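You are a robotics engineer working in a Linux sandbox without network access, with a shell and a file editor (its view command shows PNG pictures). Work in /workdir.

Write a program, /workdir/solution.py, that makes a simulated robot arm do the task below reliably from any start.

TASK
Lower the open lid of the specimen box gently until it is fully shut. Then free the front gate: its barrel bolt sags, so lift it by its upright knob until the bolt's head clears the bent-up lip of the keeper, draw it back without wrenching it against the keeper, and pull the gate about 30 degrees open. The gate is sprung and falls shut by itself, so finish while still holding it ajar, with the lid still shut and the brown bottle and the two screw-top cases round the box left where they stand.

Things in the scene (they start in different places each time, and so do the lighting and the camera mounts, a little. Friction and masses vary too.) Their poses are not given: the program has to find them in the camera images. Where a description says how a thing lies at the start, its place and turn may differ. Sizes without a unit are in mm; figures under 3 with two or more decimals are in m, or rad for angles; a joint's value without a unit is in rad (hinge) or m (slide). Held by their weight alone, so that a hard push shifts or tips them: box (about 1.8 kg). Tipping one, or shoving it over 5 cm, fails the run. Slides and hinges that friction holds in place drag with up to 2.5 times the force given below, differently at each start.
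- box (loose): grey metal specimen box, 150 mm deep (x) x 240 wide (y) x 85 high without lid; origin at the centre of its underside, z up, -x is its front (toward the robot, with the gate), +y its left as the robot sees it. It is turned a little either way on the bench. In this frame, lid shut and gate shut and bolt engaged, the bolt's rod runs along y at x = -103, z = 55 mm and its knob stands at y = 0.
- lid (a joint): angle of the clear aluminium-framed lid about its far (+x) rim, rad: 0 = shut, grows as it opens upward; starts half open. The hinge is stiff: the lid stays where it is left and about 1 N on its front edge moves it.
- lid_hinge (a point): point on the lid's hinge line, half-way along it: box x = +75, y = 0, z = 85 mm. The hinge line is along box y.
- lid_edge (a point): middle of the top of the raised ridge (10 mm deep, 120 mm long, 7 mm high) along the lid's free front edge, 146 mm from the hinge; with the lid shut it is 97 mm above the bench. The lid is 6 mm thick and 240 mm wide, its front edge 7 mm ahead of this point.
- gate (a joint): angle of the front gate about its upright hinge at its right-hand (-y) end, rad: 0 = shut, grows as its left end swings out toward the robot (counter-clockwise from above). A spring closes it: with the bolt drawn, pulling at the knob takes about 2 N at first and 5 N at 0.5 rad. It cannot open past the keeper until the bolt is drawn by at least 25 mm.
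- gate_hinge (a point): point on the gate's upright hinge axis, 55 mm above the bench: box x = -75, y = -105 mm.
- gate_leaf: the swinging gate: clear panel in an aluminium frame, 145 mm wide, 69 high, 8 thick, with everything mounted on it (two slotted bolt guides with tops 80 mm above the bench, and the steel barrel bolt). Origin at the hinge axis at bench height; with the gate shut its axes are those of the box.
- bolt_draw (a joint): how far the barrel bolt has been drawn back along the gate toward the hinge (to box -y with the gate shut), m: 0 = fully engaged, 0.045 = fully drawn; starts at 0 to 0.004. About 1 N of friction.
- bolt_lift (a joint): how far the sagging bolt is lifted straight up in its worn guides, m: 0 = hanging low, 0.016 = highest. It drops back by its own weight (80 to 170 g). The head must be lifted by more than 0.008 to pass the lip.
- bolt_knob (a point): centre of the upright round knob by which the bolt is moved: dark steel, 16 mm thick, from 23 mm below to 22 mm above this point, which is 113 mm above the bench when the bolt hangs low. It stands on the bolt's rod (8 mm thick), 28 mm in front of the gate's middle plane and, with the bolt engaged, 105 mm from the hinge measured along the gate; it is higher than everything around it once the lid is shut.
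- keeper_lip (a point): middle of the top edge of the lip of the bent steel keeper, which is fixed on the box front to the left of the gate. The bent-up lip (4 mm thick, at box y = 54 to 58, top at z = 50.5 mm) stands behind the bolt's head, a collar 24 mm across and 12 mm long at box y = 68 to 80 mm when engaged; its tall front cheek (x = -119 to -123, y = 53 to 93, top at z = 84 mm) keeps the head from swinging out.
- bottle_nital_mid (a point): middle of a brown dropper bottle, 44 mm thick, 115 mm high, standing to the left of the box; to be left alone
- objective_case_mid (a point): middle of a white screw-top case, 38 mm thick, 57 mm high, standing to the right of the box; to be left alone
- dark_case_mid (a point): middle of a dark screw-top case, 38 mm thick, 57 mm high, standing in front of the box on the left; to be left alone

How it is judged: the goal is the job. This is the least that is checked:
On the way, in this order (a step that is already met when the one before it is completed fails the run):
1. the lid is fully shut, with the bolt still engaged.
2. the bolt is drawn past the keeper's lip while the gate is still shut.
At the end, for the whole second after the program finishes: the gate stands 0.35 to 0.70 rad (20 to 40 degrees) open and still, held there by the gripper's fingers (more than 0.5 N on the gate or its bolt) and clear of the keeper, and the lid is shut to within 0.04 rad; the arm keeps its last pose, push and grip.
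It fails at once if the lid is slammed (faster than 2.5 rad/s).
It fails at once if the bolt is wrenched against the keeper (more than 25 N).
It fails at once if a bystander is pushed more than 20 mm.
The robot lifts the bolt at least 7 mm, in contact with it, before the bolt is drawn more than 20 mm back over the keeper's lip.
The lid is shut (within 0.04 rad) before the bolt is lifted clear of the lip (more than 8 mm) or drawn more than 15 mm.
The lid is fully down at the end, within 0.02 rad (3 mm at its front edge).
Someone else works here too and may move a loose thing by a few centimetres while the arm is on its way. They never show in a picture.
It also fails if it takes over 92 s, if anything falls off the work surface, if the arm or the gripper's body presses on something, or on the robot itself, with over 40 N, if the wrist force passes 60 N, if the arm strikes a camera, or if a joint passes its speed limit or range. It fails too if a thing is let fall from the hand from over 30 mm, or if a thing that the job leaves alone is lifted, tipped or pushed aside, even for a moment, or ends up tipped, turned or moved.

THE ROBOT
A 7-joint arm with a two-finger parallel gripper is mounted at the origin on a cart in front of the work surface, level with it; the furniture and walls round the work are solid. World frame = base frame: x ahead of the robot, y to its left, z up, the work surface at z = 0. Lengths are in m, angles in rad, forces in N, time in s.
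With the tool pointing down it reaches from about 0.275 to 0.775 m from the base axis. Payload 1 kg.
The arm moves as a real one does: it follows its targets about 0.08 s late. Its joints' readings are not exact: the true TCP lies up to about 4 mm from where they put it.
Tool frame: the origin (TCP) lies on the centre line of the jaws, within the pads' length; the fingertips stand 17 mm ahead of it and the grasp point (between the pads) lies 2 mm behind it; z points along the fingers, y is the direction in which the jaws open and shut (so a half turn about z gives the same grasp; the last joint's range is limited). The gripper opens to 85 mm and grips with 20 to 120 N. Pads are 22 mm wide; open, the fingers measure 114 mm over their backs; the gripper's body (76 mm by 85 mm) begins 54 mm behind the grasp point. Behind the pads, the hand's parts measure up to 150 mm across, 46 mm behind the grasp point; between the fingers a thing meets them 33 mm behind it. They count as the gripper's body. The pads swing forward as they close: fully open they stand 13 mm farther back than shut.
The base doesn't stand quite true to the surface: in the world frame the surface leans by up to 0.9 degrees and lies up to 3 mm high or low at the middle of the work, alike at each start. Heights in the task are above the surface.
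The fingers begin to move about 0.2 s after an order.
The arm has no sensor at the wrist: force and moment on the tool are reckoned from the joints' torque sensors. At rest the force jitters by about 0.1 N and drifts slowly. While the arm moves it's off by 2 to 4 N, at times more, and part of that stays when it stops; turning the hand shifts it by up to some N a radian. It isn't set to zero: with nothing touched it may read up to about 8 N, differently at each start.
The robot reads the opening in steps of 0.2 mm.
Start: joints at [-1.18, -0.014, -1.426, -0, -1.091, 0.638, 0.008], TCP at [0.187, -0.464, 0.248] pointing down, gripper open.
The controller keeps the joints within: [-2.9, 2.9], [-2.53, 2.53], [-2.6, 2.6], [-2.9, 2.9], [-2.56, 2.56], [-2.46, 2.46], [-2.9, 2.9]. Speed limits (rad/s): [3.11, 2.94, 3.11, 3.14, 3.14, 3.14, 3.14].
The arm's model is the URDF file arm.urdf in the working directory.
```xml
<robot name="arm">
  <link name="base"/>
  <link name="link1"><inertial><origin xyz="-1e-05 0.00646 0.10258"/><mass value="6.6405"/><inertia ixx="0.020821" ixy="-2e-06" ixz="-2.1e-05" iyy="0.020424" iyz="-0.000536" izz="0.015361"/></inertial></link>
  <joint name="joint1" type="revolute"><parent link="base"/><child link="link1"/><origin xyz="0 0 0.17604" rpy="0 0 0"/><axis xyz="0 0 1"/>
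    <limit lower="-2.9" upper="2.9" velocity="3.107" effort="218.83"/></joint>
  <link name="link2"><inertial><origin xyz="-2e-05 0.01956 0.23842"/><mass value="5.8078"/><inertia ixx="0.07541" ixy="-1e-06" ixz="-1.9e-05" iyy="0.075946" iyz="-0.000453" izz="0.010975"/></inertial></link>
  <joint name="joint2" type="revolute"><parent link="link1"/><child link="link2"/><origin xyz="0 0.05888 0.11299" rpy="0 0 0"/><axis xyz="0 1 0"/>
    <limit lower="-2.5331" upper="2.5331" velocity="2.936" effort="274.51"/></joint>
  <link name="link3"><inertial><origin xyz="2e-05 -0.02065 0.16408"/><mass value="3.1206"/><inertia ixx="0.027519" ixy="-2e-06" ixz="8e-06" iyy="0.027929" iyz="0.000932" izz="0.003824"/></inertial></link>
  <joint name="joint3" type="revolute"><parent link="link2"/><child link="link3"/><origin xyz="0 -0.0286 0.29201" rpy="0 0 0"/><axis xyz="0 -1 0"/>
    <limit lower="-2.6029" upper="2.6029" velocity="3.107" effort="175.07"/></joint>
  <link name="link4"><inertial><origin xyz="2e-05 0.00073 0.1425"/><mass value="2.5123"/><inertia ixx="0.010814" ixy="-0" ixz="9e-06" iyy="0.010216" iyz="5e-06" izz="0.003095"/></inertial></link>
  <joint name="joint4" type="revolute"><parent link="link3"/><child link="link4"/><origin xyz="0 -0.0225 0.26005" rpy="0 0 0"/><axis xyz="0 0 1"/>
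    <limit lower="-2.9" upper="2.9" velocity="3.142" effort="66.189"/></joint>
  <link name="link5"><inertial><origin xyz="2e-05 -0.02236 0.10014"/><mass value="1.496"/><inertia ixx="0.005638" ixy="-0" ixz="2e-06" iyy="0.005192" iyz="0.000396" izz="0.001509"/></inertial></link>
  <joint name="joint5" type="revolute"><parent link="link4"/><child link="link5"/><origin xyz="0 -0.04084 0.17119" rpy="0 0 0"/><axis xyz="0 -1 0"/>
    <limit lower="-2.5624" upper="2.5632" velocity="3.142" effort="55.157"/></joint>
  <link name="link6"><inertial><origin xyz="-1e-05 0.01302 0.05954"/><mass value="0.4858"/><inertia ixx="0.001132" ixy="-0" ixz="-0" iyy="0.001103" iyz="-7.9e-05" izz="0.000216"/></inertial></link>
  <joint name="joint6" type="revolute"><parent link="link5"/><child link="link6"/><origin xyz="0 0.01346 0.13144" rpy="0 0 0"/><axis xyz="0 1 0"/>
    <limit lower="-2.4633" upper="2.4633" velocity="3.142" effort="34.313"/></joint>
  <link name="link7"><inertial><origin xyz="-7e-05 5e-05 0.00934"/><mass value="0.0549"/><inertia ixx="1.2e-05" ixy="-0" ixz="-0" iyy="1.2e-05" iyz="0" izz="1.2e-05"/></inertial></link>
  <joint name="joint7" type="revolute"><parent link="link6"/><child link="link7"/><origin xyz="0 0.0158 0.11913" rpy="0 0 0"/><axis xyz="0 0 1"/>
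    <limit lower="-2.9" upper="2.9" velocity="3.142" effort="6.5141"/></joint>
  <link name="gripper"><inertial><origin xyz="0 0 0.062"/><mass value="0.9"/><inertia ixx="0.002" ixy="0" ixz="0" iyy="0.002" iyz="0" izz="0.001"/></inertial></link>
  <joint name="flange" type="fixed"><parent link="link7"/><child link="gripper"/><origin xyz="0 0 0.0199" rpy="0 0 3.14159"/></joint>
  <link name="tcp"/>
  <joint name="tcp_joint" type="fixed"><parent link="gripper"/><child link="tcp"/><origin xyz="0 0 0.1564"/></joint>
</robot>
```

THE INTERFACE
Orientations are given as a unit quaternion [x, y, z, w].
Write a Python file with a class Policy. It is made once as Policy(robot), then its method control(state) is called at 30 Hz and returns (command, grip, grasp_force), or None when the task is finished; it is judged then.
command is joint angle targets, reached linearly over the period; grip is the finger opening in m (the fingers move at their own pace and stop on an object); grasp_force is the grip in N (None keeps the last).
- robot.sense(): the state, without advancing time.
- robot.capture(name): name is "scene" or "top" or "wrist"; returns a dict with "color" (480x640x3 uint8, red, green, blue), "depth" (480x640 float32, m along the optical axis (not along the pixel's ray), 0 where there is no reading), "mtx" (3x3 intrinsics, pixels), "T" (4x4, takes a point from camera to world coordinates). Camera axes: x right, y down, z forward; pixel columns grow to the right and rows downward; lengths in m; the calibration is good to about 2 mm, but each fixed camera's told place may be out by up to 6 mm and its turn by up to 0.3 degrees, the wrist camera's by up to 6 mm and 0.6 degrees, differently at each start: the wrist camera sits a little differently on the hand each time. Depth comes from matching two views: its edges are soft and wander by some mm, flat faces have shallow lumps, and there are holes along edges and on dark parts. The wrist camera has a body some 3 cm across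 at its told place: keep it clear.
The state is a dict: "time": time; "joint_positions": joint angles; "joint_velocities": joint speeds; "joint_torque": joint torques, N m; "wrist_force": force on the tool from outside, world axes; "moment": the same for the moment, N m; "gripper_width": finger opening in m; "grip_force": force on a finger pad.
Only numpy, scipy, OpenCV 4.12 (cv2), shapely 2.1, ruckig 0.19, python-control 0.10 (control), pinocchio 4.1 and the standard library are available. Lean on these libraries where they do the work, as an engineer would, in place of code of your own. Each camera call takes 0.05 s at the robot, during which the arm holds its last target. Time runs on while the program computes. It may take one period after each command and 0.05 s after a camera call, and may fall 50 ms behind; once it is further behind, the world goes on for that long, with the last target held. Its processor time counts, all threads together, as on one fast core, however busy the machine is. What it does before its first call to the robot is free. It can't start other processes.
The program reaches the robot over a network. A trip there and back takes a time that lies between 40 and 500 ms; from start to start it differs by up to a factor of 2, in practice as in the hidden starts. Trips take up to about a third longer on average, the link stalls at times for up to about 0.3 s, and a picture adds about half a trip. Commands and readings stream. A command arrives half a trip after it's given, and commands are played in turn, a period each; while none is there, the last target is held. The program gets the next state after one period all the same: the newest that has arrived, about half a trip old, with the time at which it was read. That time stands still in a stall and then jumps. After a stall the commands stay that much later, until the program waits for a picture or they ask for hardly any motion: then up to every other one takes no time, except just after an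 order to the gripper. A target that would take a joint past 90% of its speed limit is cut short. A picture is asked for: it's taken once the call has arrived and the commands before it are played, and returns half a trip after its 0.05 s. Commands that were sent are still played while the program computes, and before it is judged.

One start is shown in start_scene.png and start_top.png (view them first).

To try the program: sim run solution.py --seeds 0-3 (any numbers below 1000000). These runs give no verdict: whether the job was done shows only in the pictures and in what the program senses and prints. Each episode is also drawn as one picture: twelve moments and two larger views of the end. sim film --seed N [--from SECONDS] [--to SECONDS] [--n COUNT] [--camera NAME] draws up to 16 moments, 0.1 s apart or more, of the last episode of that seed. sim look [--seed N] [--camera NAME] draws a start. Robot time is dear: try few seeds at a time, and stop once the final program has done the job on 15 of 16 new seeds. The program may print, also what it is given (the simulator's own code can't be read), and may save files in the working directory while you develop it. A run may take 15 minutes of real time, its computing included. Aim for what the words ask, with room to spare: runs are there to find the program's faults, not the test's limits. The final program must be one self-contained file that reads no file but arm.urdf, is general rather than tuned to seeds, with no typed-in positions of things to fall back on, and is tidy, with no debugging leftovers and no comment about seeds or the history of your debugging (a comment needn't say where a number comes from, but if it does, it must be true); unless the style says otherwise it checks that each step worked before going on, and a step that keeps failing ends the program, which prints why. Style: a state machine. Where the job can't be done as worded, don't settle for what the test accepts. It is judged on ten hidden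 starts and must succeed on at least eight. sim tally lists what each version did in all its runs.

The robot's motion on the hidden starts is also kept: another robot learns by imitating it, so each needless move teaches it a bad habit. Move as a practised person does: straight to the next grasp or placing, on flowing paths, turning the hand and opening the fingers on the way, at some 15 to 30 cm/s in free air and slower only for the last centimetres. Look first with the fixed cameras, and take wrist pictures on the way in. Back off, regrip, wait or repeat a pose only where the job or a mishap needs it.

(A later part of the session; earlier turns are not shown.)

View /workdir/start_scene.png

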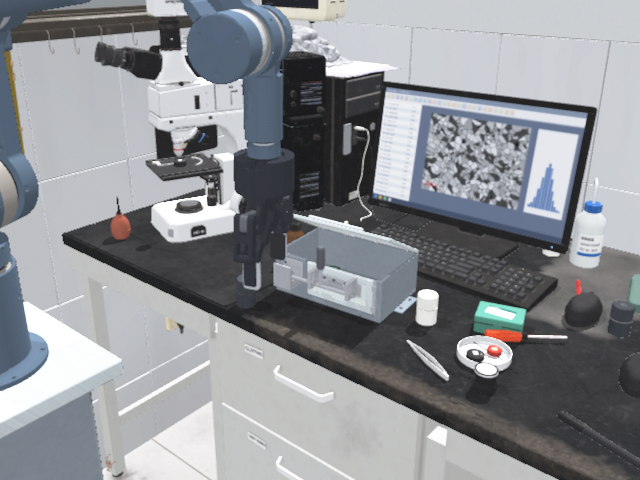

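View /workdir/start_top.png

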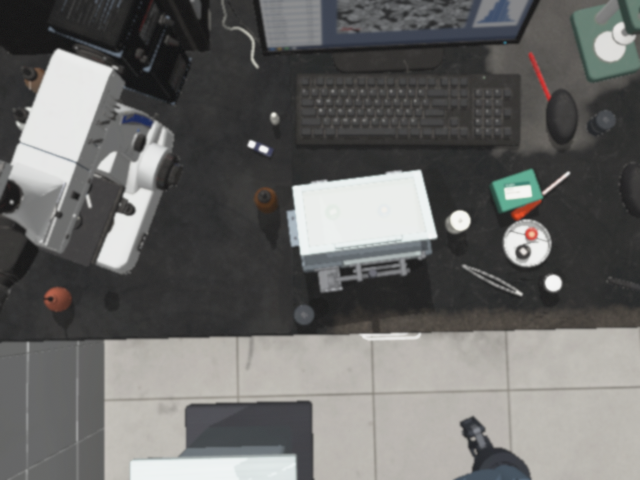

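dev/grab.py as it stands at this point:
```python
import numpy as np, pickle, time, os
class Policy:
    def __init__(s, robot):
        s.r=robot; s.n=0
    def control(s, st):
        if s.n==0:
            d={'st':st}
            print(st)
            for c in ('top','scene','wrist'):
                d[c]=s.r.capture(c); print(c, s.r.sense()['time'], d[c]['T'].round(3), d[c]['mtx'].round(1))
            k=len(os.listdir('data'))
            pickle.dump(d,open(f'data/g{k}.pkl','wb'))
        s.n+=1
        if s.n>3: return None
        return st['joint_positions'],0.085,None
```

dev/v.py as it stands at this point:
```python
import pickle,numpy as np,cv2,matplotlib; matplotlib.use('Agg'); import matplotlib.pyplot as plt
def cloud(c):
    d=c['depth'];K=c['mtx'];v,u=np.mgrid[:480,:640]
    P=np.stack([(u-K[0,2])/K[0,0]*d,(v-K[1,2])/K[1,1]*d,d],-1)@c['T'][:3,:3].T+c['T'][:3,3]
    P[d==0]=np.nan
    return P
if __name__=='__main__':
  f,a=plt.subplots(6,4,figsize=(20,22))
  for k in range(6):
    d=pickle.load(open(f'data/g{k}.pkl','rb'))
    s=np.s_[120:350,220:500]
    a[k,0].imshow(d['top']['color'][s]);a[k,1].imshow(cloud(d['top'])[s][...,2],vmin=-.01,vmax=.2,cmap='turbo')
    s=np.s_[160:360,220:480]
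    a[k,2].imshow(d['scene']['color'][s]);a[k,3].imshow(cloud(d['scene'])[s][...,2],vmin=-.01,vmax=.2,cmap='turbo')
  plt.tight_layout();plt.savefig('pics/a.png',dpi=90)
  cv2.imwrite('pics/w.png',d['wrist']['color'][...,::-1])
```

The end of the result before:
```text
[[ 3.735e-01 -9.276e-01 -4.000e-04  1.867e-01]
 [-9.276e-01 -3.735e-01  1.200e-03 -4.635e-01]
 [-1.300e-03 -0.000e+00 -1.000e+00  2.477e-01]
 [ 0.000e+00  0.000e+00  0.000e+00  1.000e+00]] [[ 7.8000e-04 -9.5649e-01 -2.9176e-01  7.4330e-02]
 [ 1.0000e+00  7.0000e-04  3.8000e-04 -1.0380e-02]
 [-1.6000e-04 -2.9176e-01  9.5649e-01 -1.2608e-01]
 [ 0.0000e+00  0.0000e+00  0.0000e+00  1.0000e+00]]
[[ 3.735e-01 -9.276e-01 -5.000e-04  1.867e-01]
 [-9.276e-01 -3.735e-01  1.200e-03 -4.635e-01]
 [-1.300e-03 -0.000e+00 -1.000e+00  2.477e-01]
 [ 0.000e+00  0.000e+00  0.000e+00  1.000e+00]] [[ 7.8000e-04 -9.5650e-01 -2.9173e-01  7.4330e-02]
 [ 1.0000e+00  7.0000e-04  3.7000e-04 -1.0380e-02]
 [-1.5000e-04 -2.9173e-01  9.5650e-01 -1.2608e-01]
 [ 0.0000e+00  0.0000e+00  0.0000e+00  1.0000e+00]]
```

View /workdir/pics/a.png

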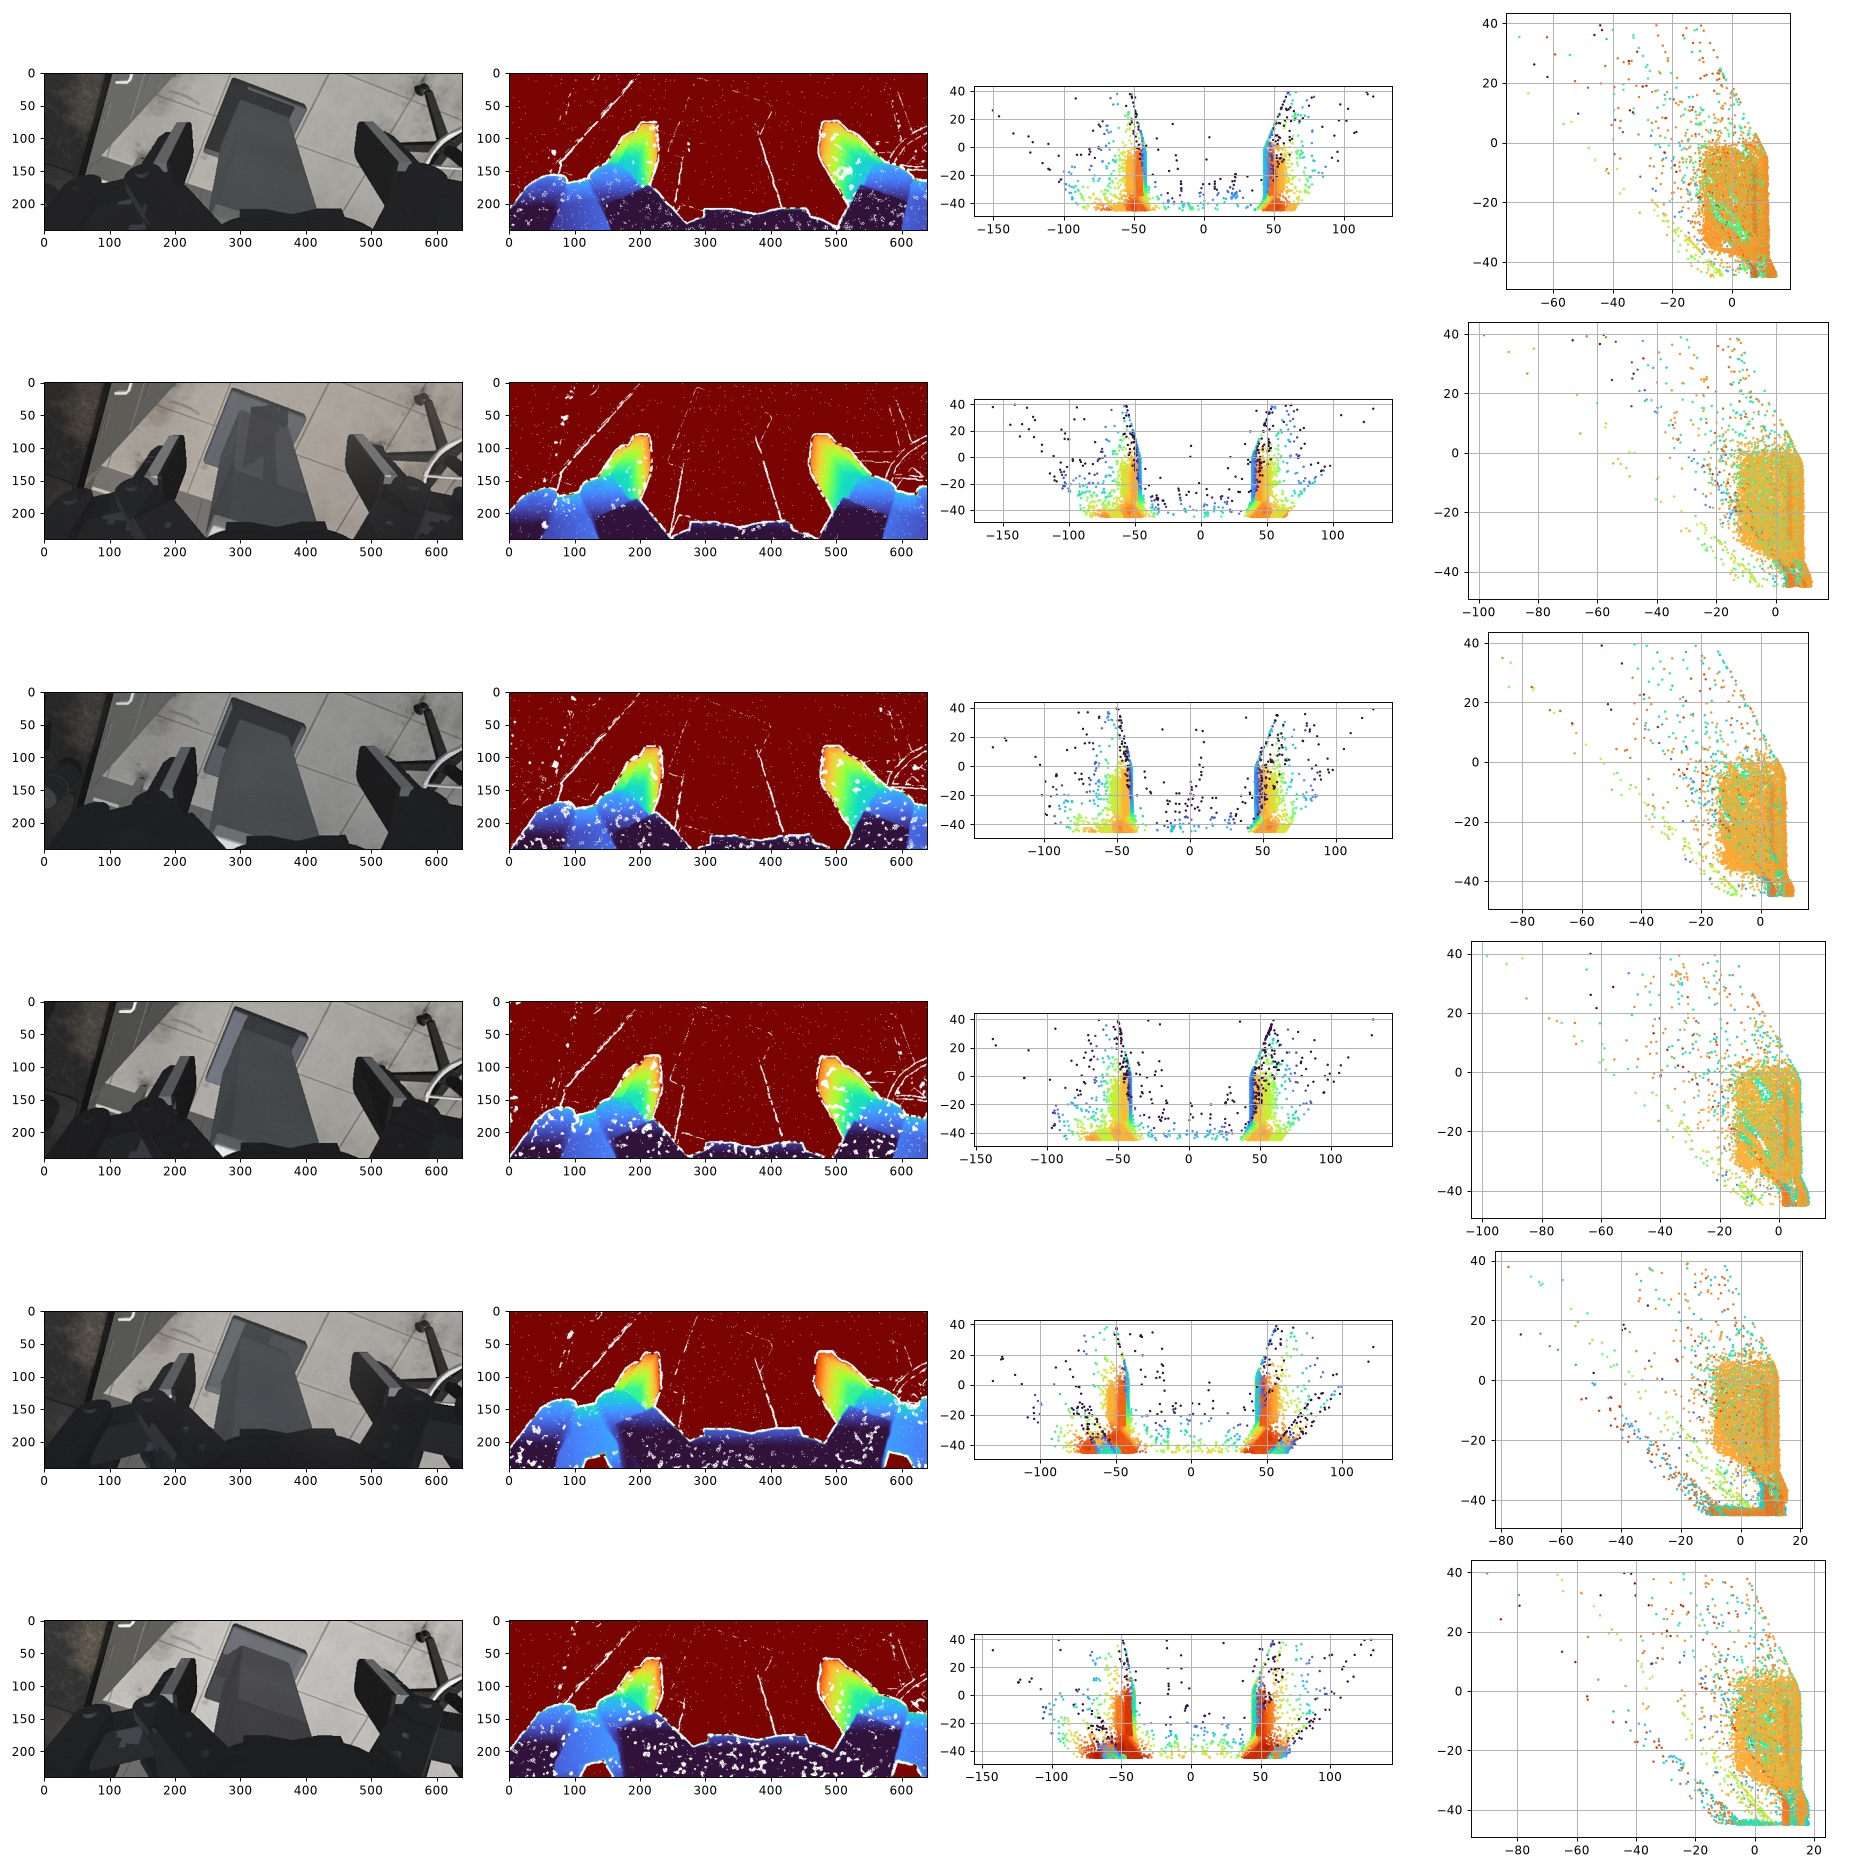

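```bash
cd /workdir; cat > dev/lib0.py <<'E'
import numpy as np, cv2, pinocchio as pin, pickle, os, time
from scipy import ndimage
DT=1/30
def rot_z(a):
    c,s=np.cos(a),np.sin(a); return np.array([[c,-s,0],[s,c,0],[0,0,1.]])
def cloud(c):
    d=c['depth'];K=c['mtx'];v,u=np.mgrid[:480,:640]
    P=np.stack([(u-K[0,2])/K[0,0]*d,(v-K[1,2])/K[1,1]*d,d],-1)@c['T'][:3,:3].T+c['T'][:3,3]
    P[d==0]=np.nan
    return P
def plane(P,tols):
    keep=np.ones(len(P),bool); A=np.c_[P[:,:2],np.ones(len(P))]
    for t in tols:
        c=np.linalg.lstsq(A[keep],P[keep,2],rcond=None)[0]; keep=abs(A@c-P[:,2])<t
    return c,keep
def top_box(c):
    P=cloud(c); Q=P[::4,::4].reshape(-1,3); Q=Q[(abs(Q[:,2])<.025)&(Q[:,0]>.3)&(Q[:,0]<.8)&(abs(Q[:,1]+.2)<.4)]
    b,_=plane(Q,(.012,.006,.004,.004))
    h=P[...,2]-(P[...,0]*b[0]+P[...,1]*b[1]+b[2])
    m=((h>.085)&(h<.25)).astype(np.uint8)
    m=cv2.morphologyEx(cv2.morphologyEx(m,cv2.MORPH_CLOSE,np.ones((3,3))),cv2.MORPH_OPEN,np.ones((7,7)))
    n,lab,st,_=cv2.connectedComponentsWithStats(m)
    for i in range(1,n):
        if st[i,4]<2000: continue
        s=(lab==i)&np.isfinite(h); L=np.c_[P[s][:,:2],h[s]]
        p,k=plane(L,(.02,.01,.006,.005))
        if k.mean()<.7: continue
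        (cx,cy),(w,l),a=cv2.minAreaRect(L[k,:2].astype(np.float32))
        if not .22<max(w,l)<.26: continue
        yaw=(np.radians(a)+np.pi/4)%(np.pi/2)-np.pi/4
        ang=np.arctan(-(p[0]*np.cos(yaw)+p[1]*np.sin(yaw)))
        hc=p@[cx,cy,1]; back=(hc-.085-.006/np.cos(ang))/np.tan(ang)-.075
        o=np.array([cx+back*np.cos(yaw),cy+back*np.sin(yaw),0]); o[2]=b@[o[0],o[1],1]
        return o,yaw,ang,b,(w,l,np.arctan2(-p[1],-p[0]))
class Arm:
    def __init__(s):
        s.m=pin.buildModelFromUrdf('arm.urdf');s.d=s.m.createData();s.f=s.m.getFrameId('tcp')
    def fk(s,q):
        pin.framesForwardKinematics(s.m,s.d,q);return s.d.oMf[s.f].homogeneous.copy()
    def ik(s,q,p):
        R=rot_z(p[3])@np.diag([1.,-1,-1]);q=q.copy()
        for _ in range(4):
            T=s.fk(q);e=np.r_[p[:3]-T[:3,3],pin.log3(R@T[:3,:3].T)]
            J=pin.computeFrameJacobian(s.m,s.d,q,s.f,pin.LOCAL_WORLD_ALIGNED)
            q+=J.T@np.linalg.solve(J@J.T+1e-6*np.eye(6),e)
        return q
E
cat > dev/t1.py <<'E'
exec(open('dev/lib0.py').read())
import matplotlib; matplotlib.use('Agg'); import matplotlib.pyplot as plt
np.set_printoptions(precision=4,suppress=True)
f,a=plt.subplots(6,2,figsize=(16,26))
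for k in range(6):
    d=pickle.load(open(f'data/g{k}.pkl','rb')); r=top_box(d['top']);print(r)
    o,yaw=r[:2];Q=(cloud(d['top']).reshape(-1,3)-o)@rot_z(yaw)*1000;Q=Q[(abs(Q[:,0]+30)<200)&(abs(Q[:,1])<230)&(Q[:,2]>15)]
    a[k,0].scatter(-Q[:,1],Q[:,0],c=Q[:,2],s=3,cmap='turbo');a[k,0].set_aspect(1);a[k,0].grid()
    Q=Q[abs(Q[:,1])<50];a[k,1].scatter(Q[:,0],Q[:,2],s=1);a[k,1].set_aspect(1);a[k,1].grid()
plt.tight_layout();plt.savefig('pics/a.png',dpi=70)
E
python dev/t1.py
```

View /workdir/pics/a.png

```text
(array([ 0.5683, -0.2498, -0.0011]), np.float64(0.0015016564100804874), np.float64(0.4956064463633315), array([ 0.0059,  0.0111, -0.0017]), (0.13615454733371735, 0.23795868456363678, np.float64(-0.0038870738444425745)))
(array([ 0.5989, -0.1591, -0.0011]), np.float64(0.16001347080486183), np.float64(0.5751354920465306), array([ 0.0094,  0.017 , -0.004 ]), (0.12879812717437744, 0.23240308463573456, np.float64(0.1293597124947876)))
(array([ 0.5722, -0.2994, -0.002 ]), np.float64(0.08920936345060537), np.float64(0.6924922242214883), array([ 0.0075,  0.0135, -0.0023]), (0.11845917254686356, 0.23567083477973938, np.float64(0.0683073099925964)))
(array([ 0.5699, -0.2594,  0.0005]), np.float64(-0.17839517457032006), np.float64(0.6917165226442309), array([0.0076, 0.0163, 0.0004]), (0.23497028648853302, 0.11775772273540497, np.float64(-0.18433558124394608)))
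(array([ 0.6183, -0.2196, -0.0033]), np.float64(-0.25621034477745486), np.float64(0.7007505196623899), array([ 0.0093,  0.015 , -0.0058]), (0.23294766247272491, 0.11711938679218292, np.float64(-0.26988110834259504)))
(array([ 0.5637, -0.1356, -0.0041]), np.float64(-0.034396856007245624), np.float64(0.4677961168176913), array([ 0.0039,  0.015 , -0.0043]), (0.23411531746387482, 0.1376534104347229, np.float64(-0.057416781906605756)))
```

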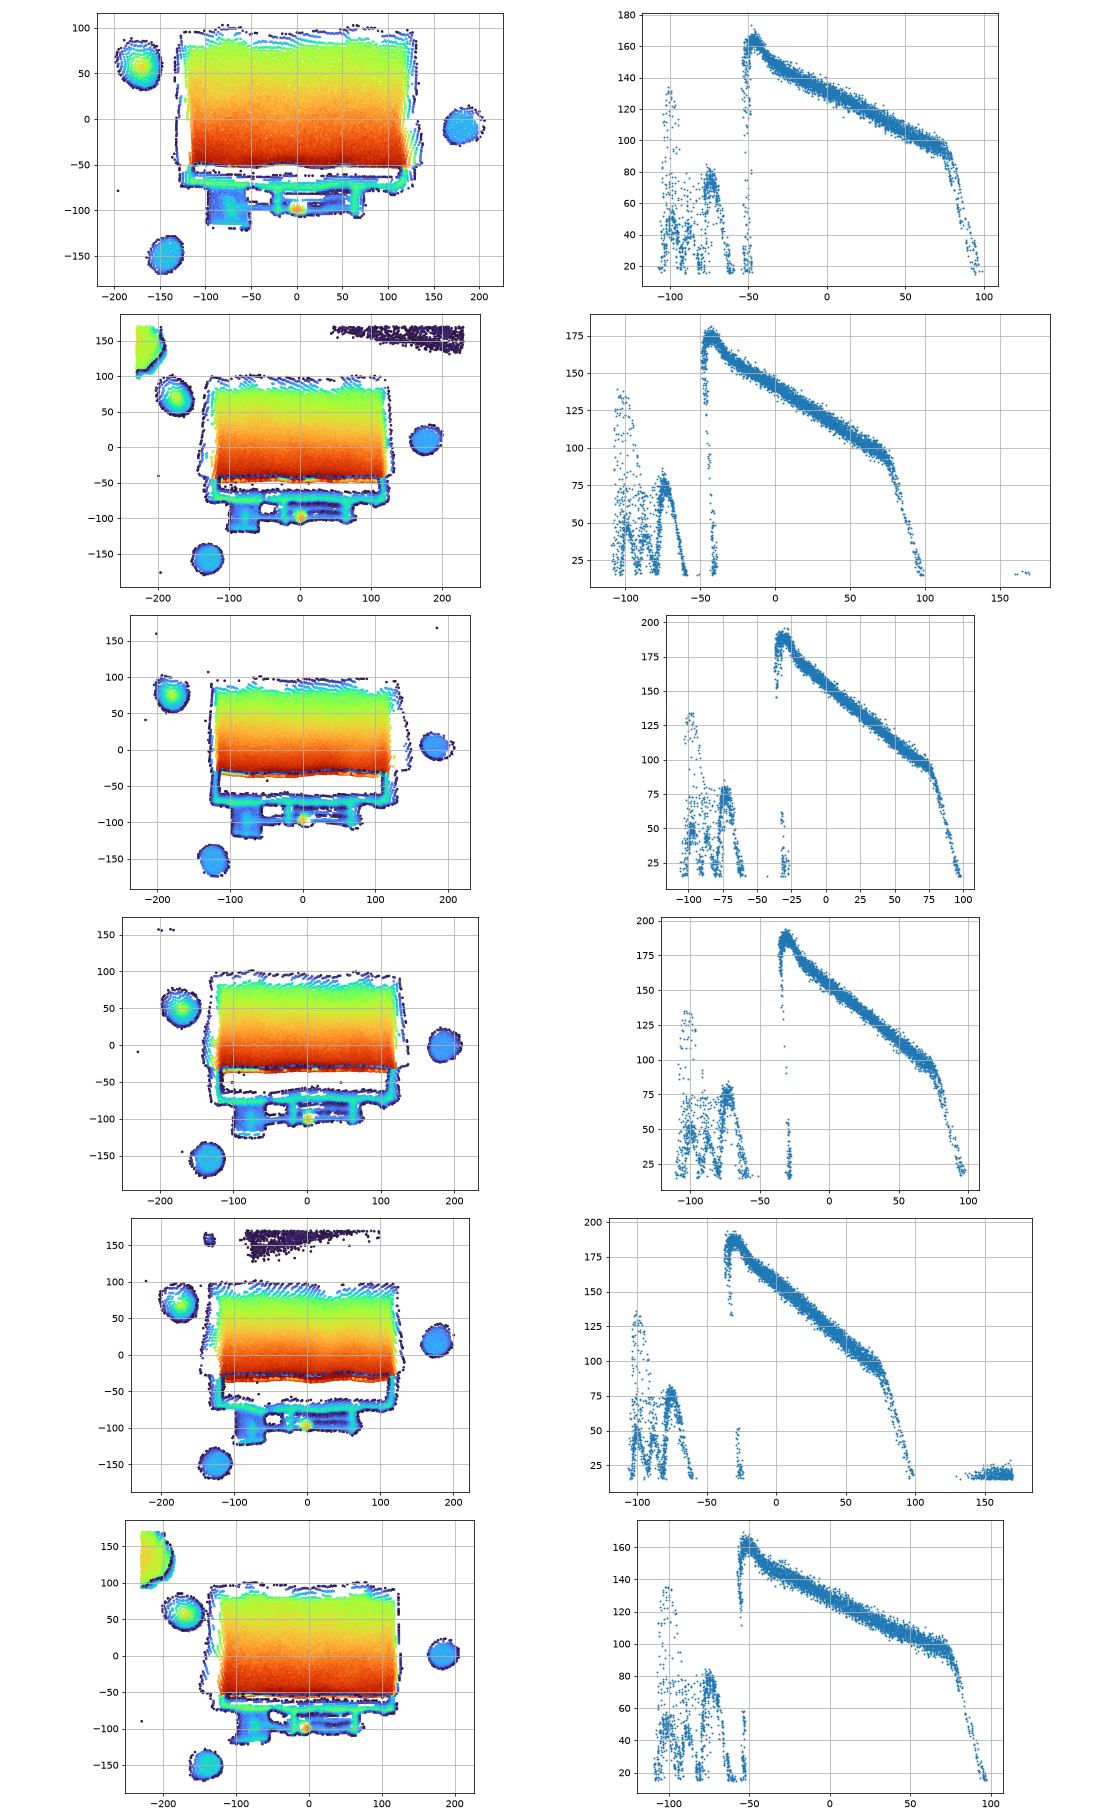

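```bash
cd /workdir; cat dev/lib0.py > dev/probe.py; cat >> dev/probe.py <<'E'
class Policy:
    def __init__(s,r):
        s.r=r;s.a=Arm();s.g=s.run();s.q=None;s.log=[];s.pics=[];s.w=.045
    def control(s,st):
        s.st=st
        if s.q is None: s.q=st['joint_positions'].copy(); T=s.a.fk(s.q); s.p=np.r_[T[:3,3],np.arctan2(T[1,0],T[0,0])]
        try: s.p=next(s.g)
        except StopIteration:
            pickle.dump((s.log,s.pics),open(f'data/p{int(s.o[0]*1e4)}.pkl','wb'));return None
        s.q=s.a.ik(s.q,s.p); s.log.append(np.r_[st['time'],s.p[:3],s.a.fk(st['joint_positions'])[:3,3],st['wrist_force'],st['gripper_width'],st['grip_force']])
        return s.q,s.w,20
    def go(s,p,T):
        a=s.p.copy();n=int(T/DT)
        for i in range(1,n+1):
            u=i/n; yield a+(p-a)*u**3*(10-15*u+6*u*u)
    def pic(s,n):
        c=s.r.capture(n);c['st']=s.r.sense();c['q']=s.q.copy();s.pics.append(c);return c
    def run(s):
        o,yaw,ang,b,_=top_box(s.pic('top'));s.o=o;print(o,yaw,ang)
        W=lambda x,y,z:np.r_[o+rot_z(yaw)@[x,y,z],yaw]
        def lid(a,up=0): return W(.075-.146*np.cos(a)+.012*np.sin(a),0,.085+.146*np.sin(a)+.012*np.cos(a)+.0144+up)
        yield from s.go(lid(ang,.06),2.2)
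        s.pic('wrist'); 
        yield from s.go(lid(ang,.01),.8)
        for i in range(1,46):
            u=i/45;u=u*u*(3-2*u); yield lid(ang+(.07-ang)*u,.01*(1-u))
        for i in range(20): yield s.p
        f0=s.st['wrist_force'][2]
        for i in range(200):
            yield s.p-[0,0,.003*DT,0]
            if s.st['wrist_force'][2]-f0>8: break
        for i in range(20): yield s.p
        yield from s.go(s.p+[0,0,.07,0],.8)
        yield from s.go(W(-.103,0,.135+.0144+.025),.6)
        s.pic('wrist');s.pic('top')
        for i in range(5): yield s.p
E
sim run dev/probe.py --seeds 0-3; ls data
```

```text
seed 0: ran (15.52 s)
  peaks (forces smoothed over 0.04 s; joint_speed as a share of its limit): {'wrist_N': 16.21, 'joint_speed': 0.2}
  printed:
    [ 0.57215882 -0.29939096 -0.00199923] 0.08920936345060537 0.6924922242214883
seed 1: ran (15.03 s)
  peaks (forces smoothed over 0.04 s; joint_speed as a share of its limit): {'wrist_N': 16.14, 'joint_speed': 0.27}
  printed:
    [ 0.59894283 -0.1590759  -0.00107566] 0.16001347080486183 0.5751354920465306
seed 2: ran (16.57 s)
  peaks (forces smoothed over 0.04 s; joint_speed as a share of its limit): {'wrist_N': 19.16, 'joint_speed': 0.22}
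  printed:
    [ 5.69900940e-01 -2.59354717e-01  4.71486722e-04] -0.17839517457032006 0.6917165226442309
seed 3: ran (15.5 s)
  peaks (forces smoothed over 0.04 s; joint_speed as a share of its limit): {'wrist_N': 18.85, 'joint_speed': 0.21}
  printed:
    [ 0.56832625 -0.24976718 -0.00108504] 0.0015016564100804874 0.4956064463633315
seed 0 drawn, picture: /workdir/pics/film_10_0.png
seed 1 drawn, picture: /workdir/pics/film_10_1.png
seed 2 drawn, picture: /workdir/pics/film_10_2.png
seed 3 drawn, picture: /workdir/pics/film_10_3.png
4 run
g0.pkl
g1.pkl
g2.pkl
g3.pkl
g4.pkl
g5.pkl
p5683.pkl
p5699.pkl
p5721.pkl
p5989.pkl
```

```bash
cd /workdir; cat > dev/t2.py <<'E'
exec(open('dev/lib0.py').read())
import glob,matplotlib; matplotlib.use('Agg'); import matplotlib.pyplot as plt
f,a=plt.subplots(4,4,figsize=(24,18));g,b=plt.subplots(4,3,figsize=(20,16))
for k,fn in enumerate(sorted(glob.glob('data/p*'))):
    log,pics=pickle.load(open(fn,'rb'));L=np.array(log)
    for j in (0,1):
        c=pics[1+j];a[k,2*j].imshow(c['color']);a[k,2*j+1].imshow(cloud(c)[...,2],vmin=0,vmax=.22,cmap='turbo')
    b[k,0].plot(L[:,0],L[:,7:10]);b[k,0].grid()
    b[k,1].plot(L[:,0],L[:,3]*1e3,L[:,0],L[:,6]*1e3);b[k,1].set_ylim(100,135);b[k,1].grid()
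    s=L[:,6]<.125;b[k,2].plot(L[s,6]*1e3,L[s,9],'.-');b[k,2].grid()
f.tight_layout();f.savefig('pics/a.png',dpi=80);g.tight_layout();g.savefig('pics/b.png',dpi=80)
E
python dev/t2.py
```

View /workdir/pics/a.png

View /workdir/pics/b.png

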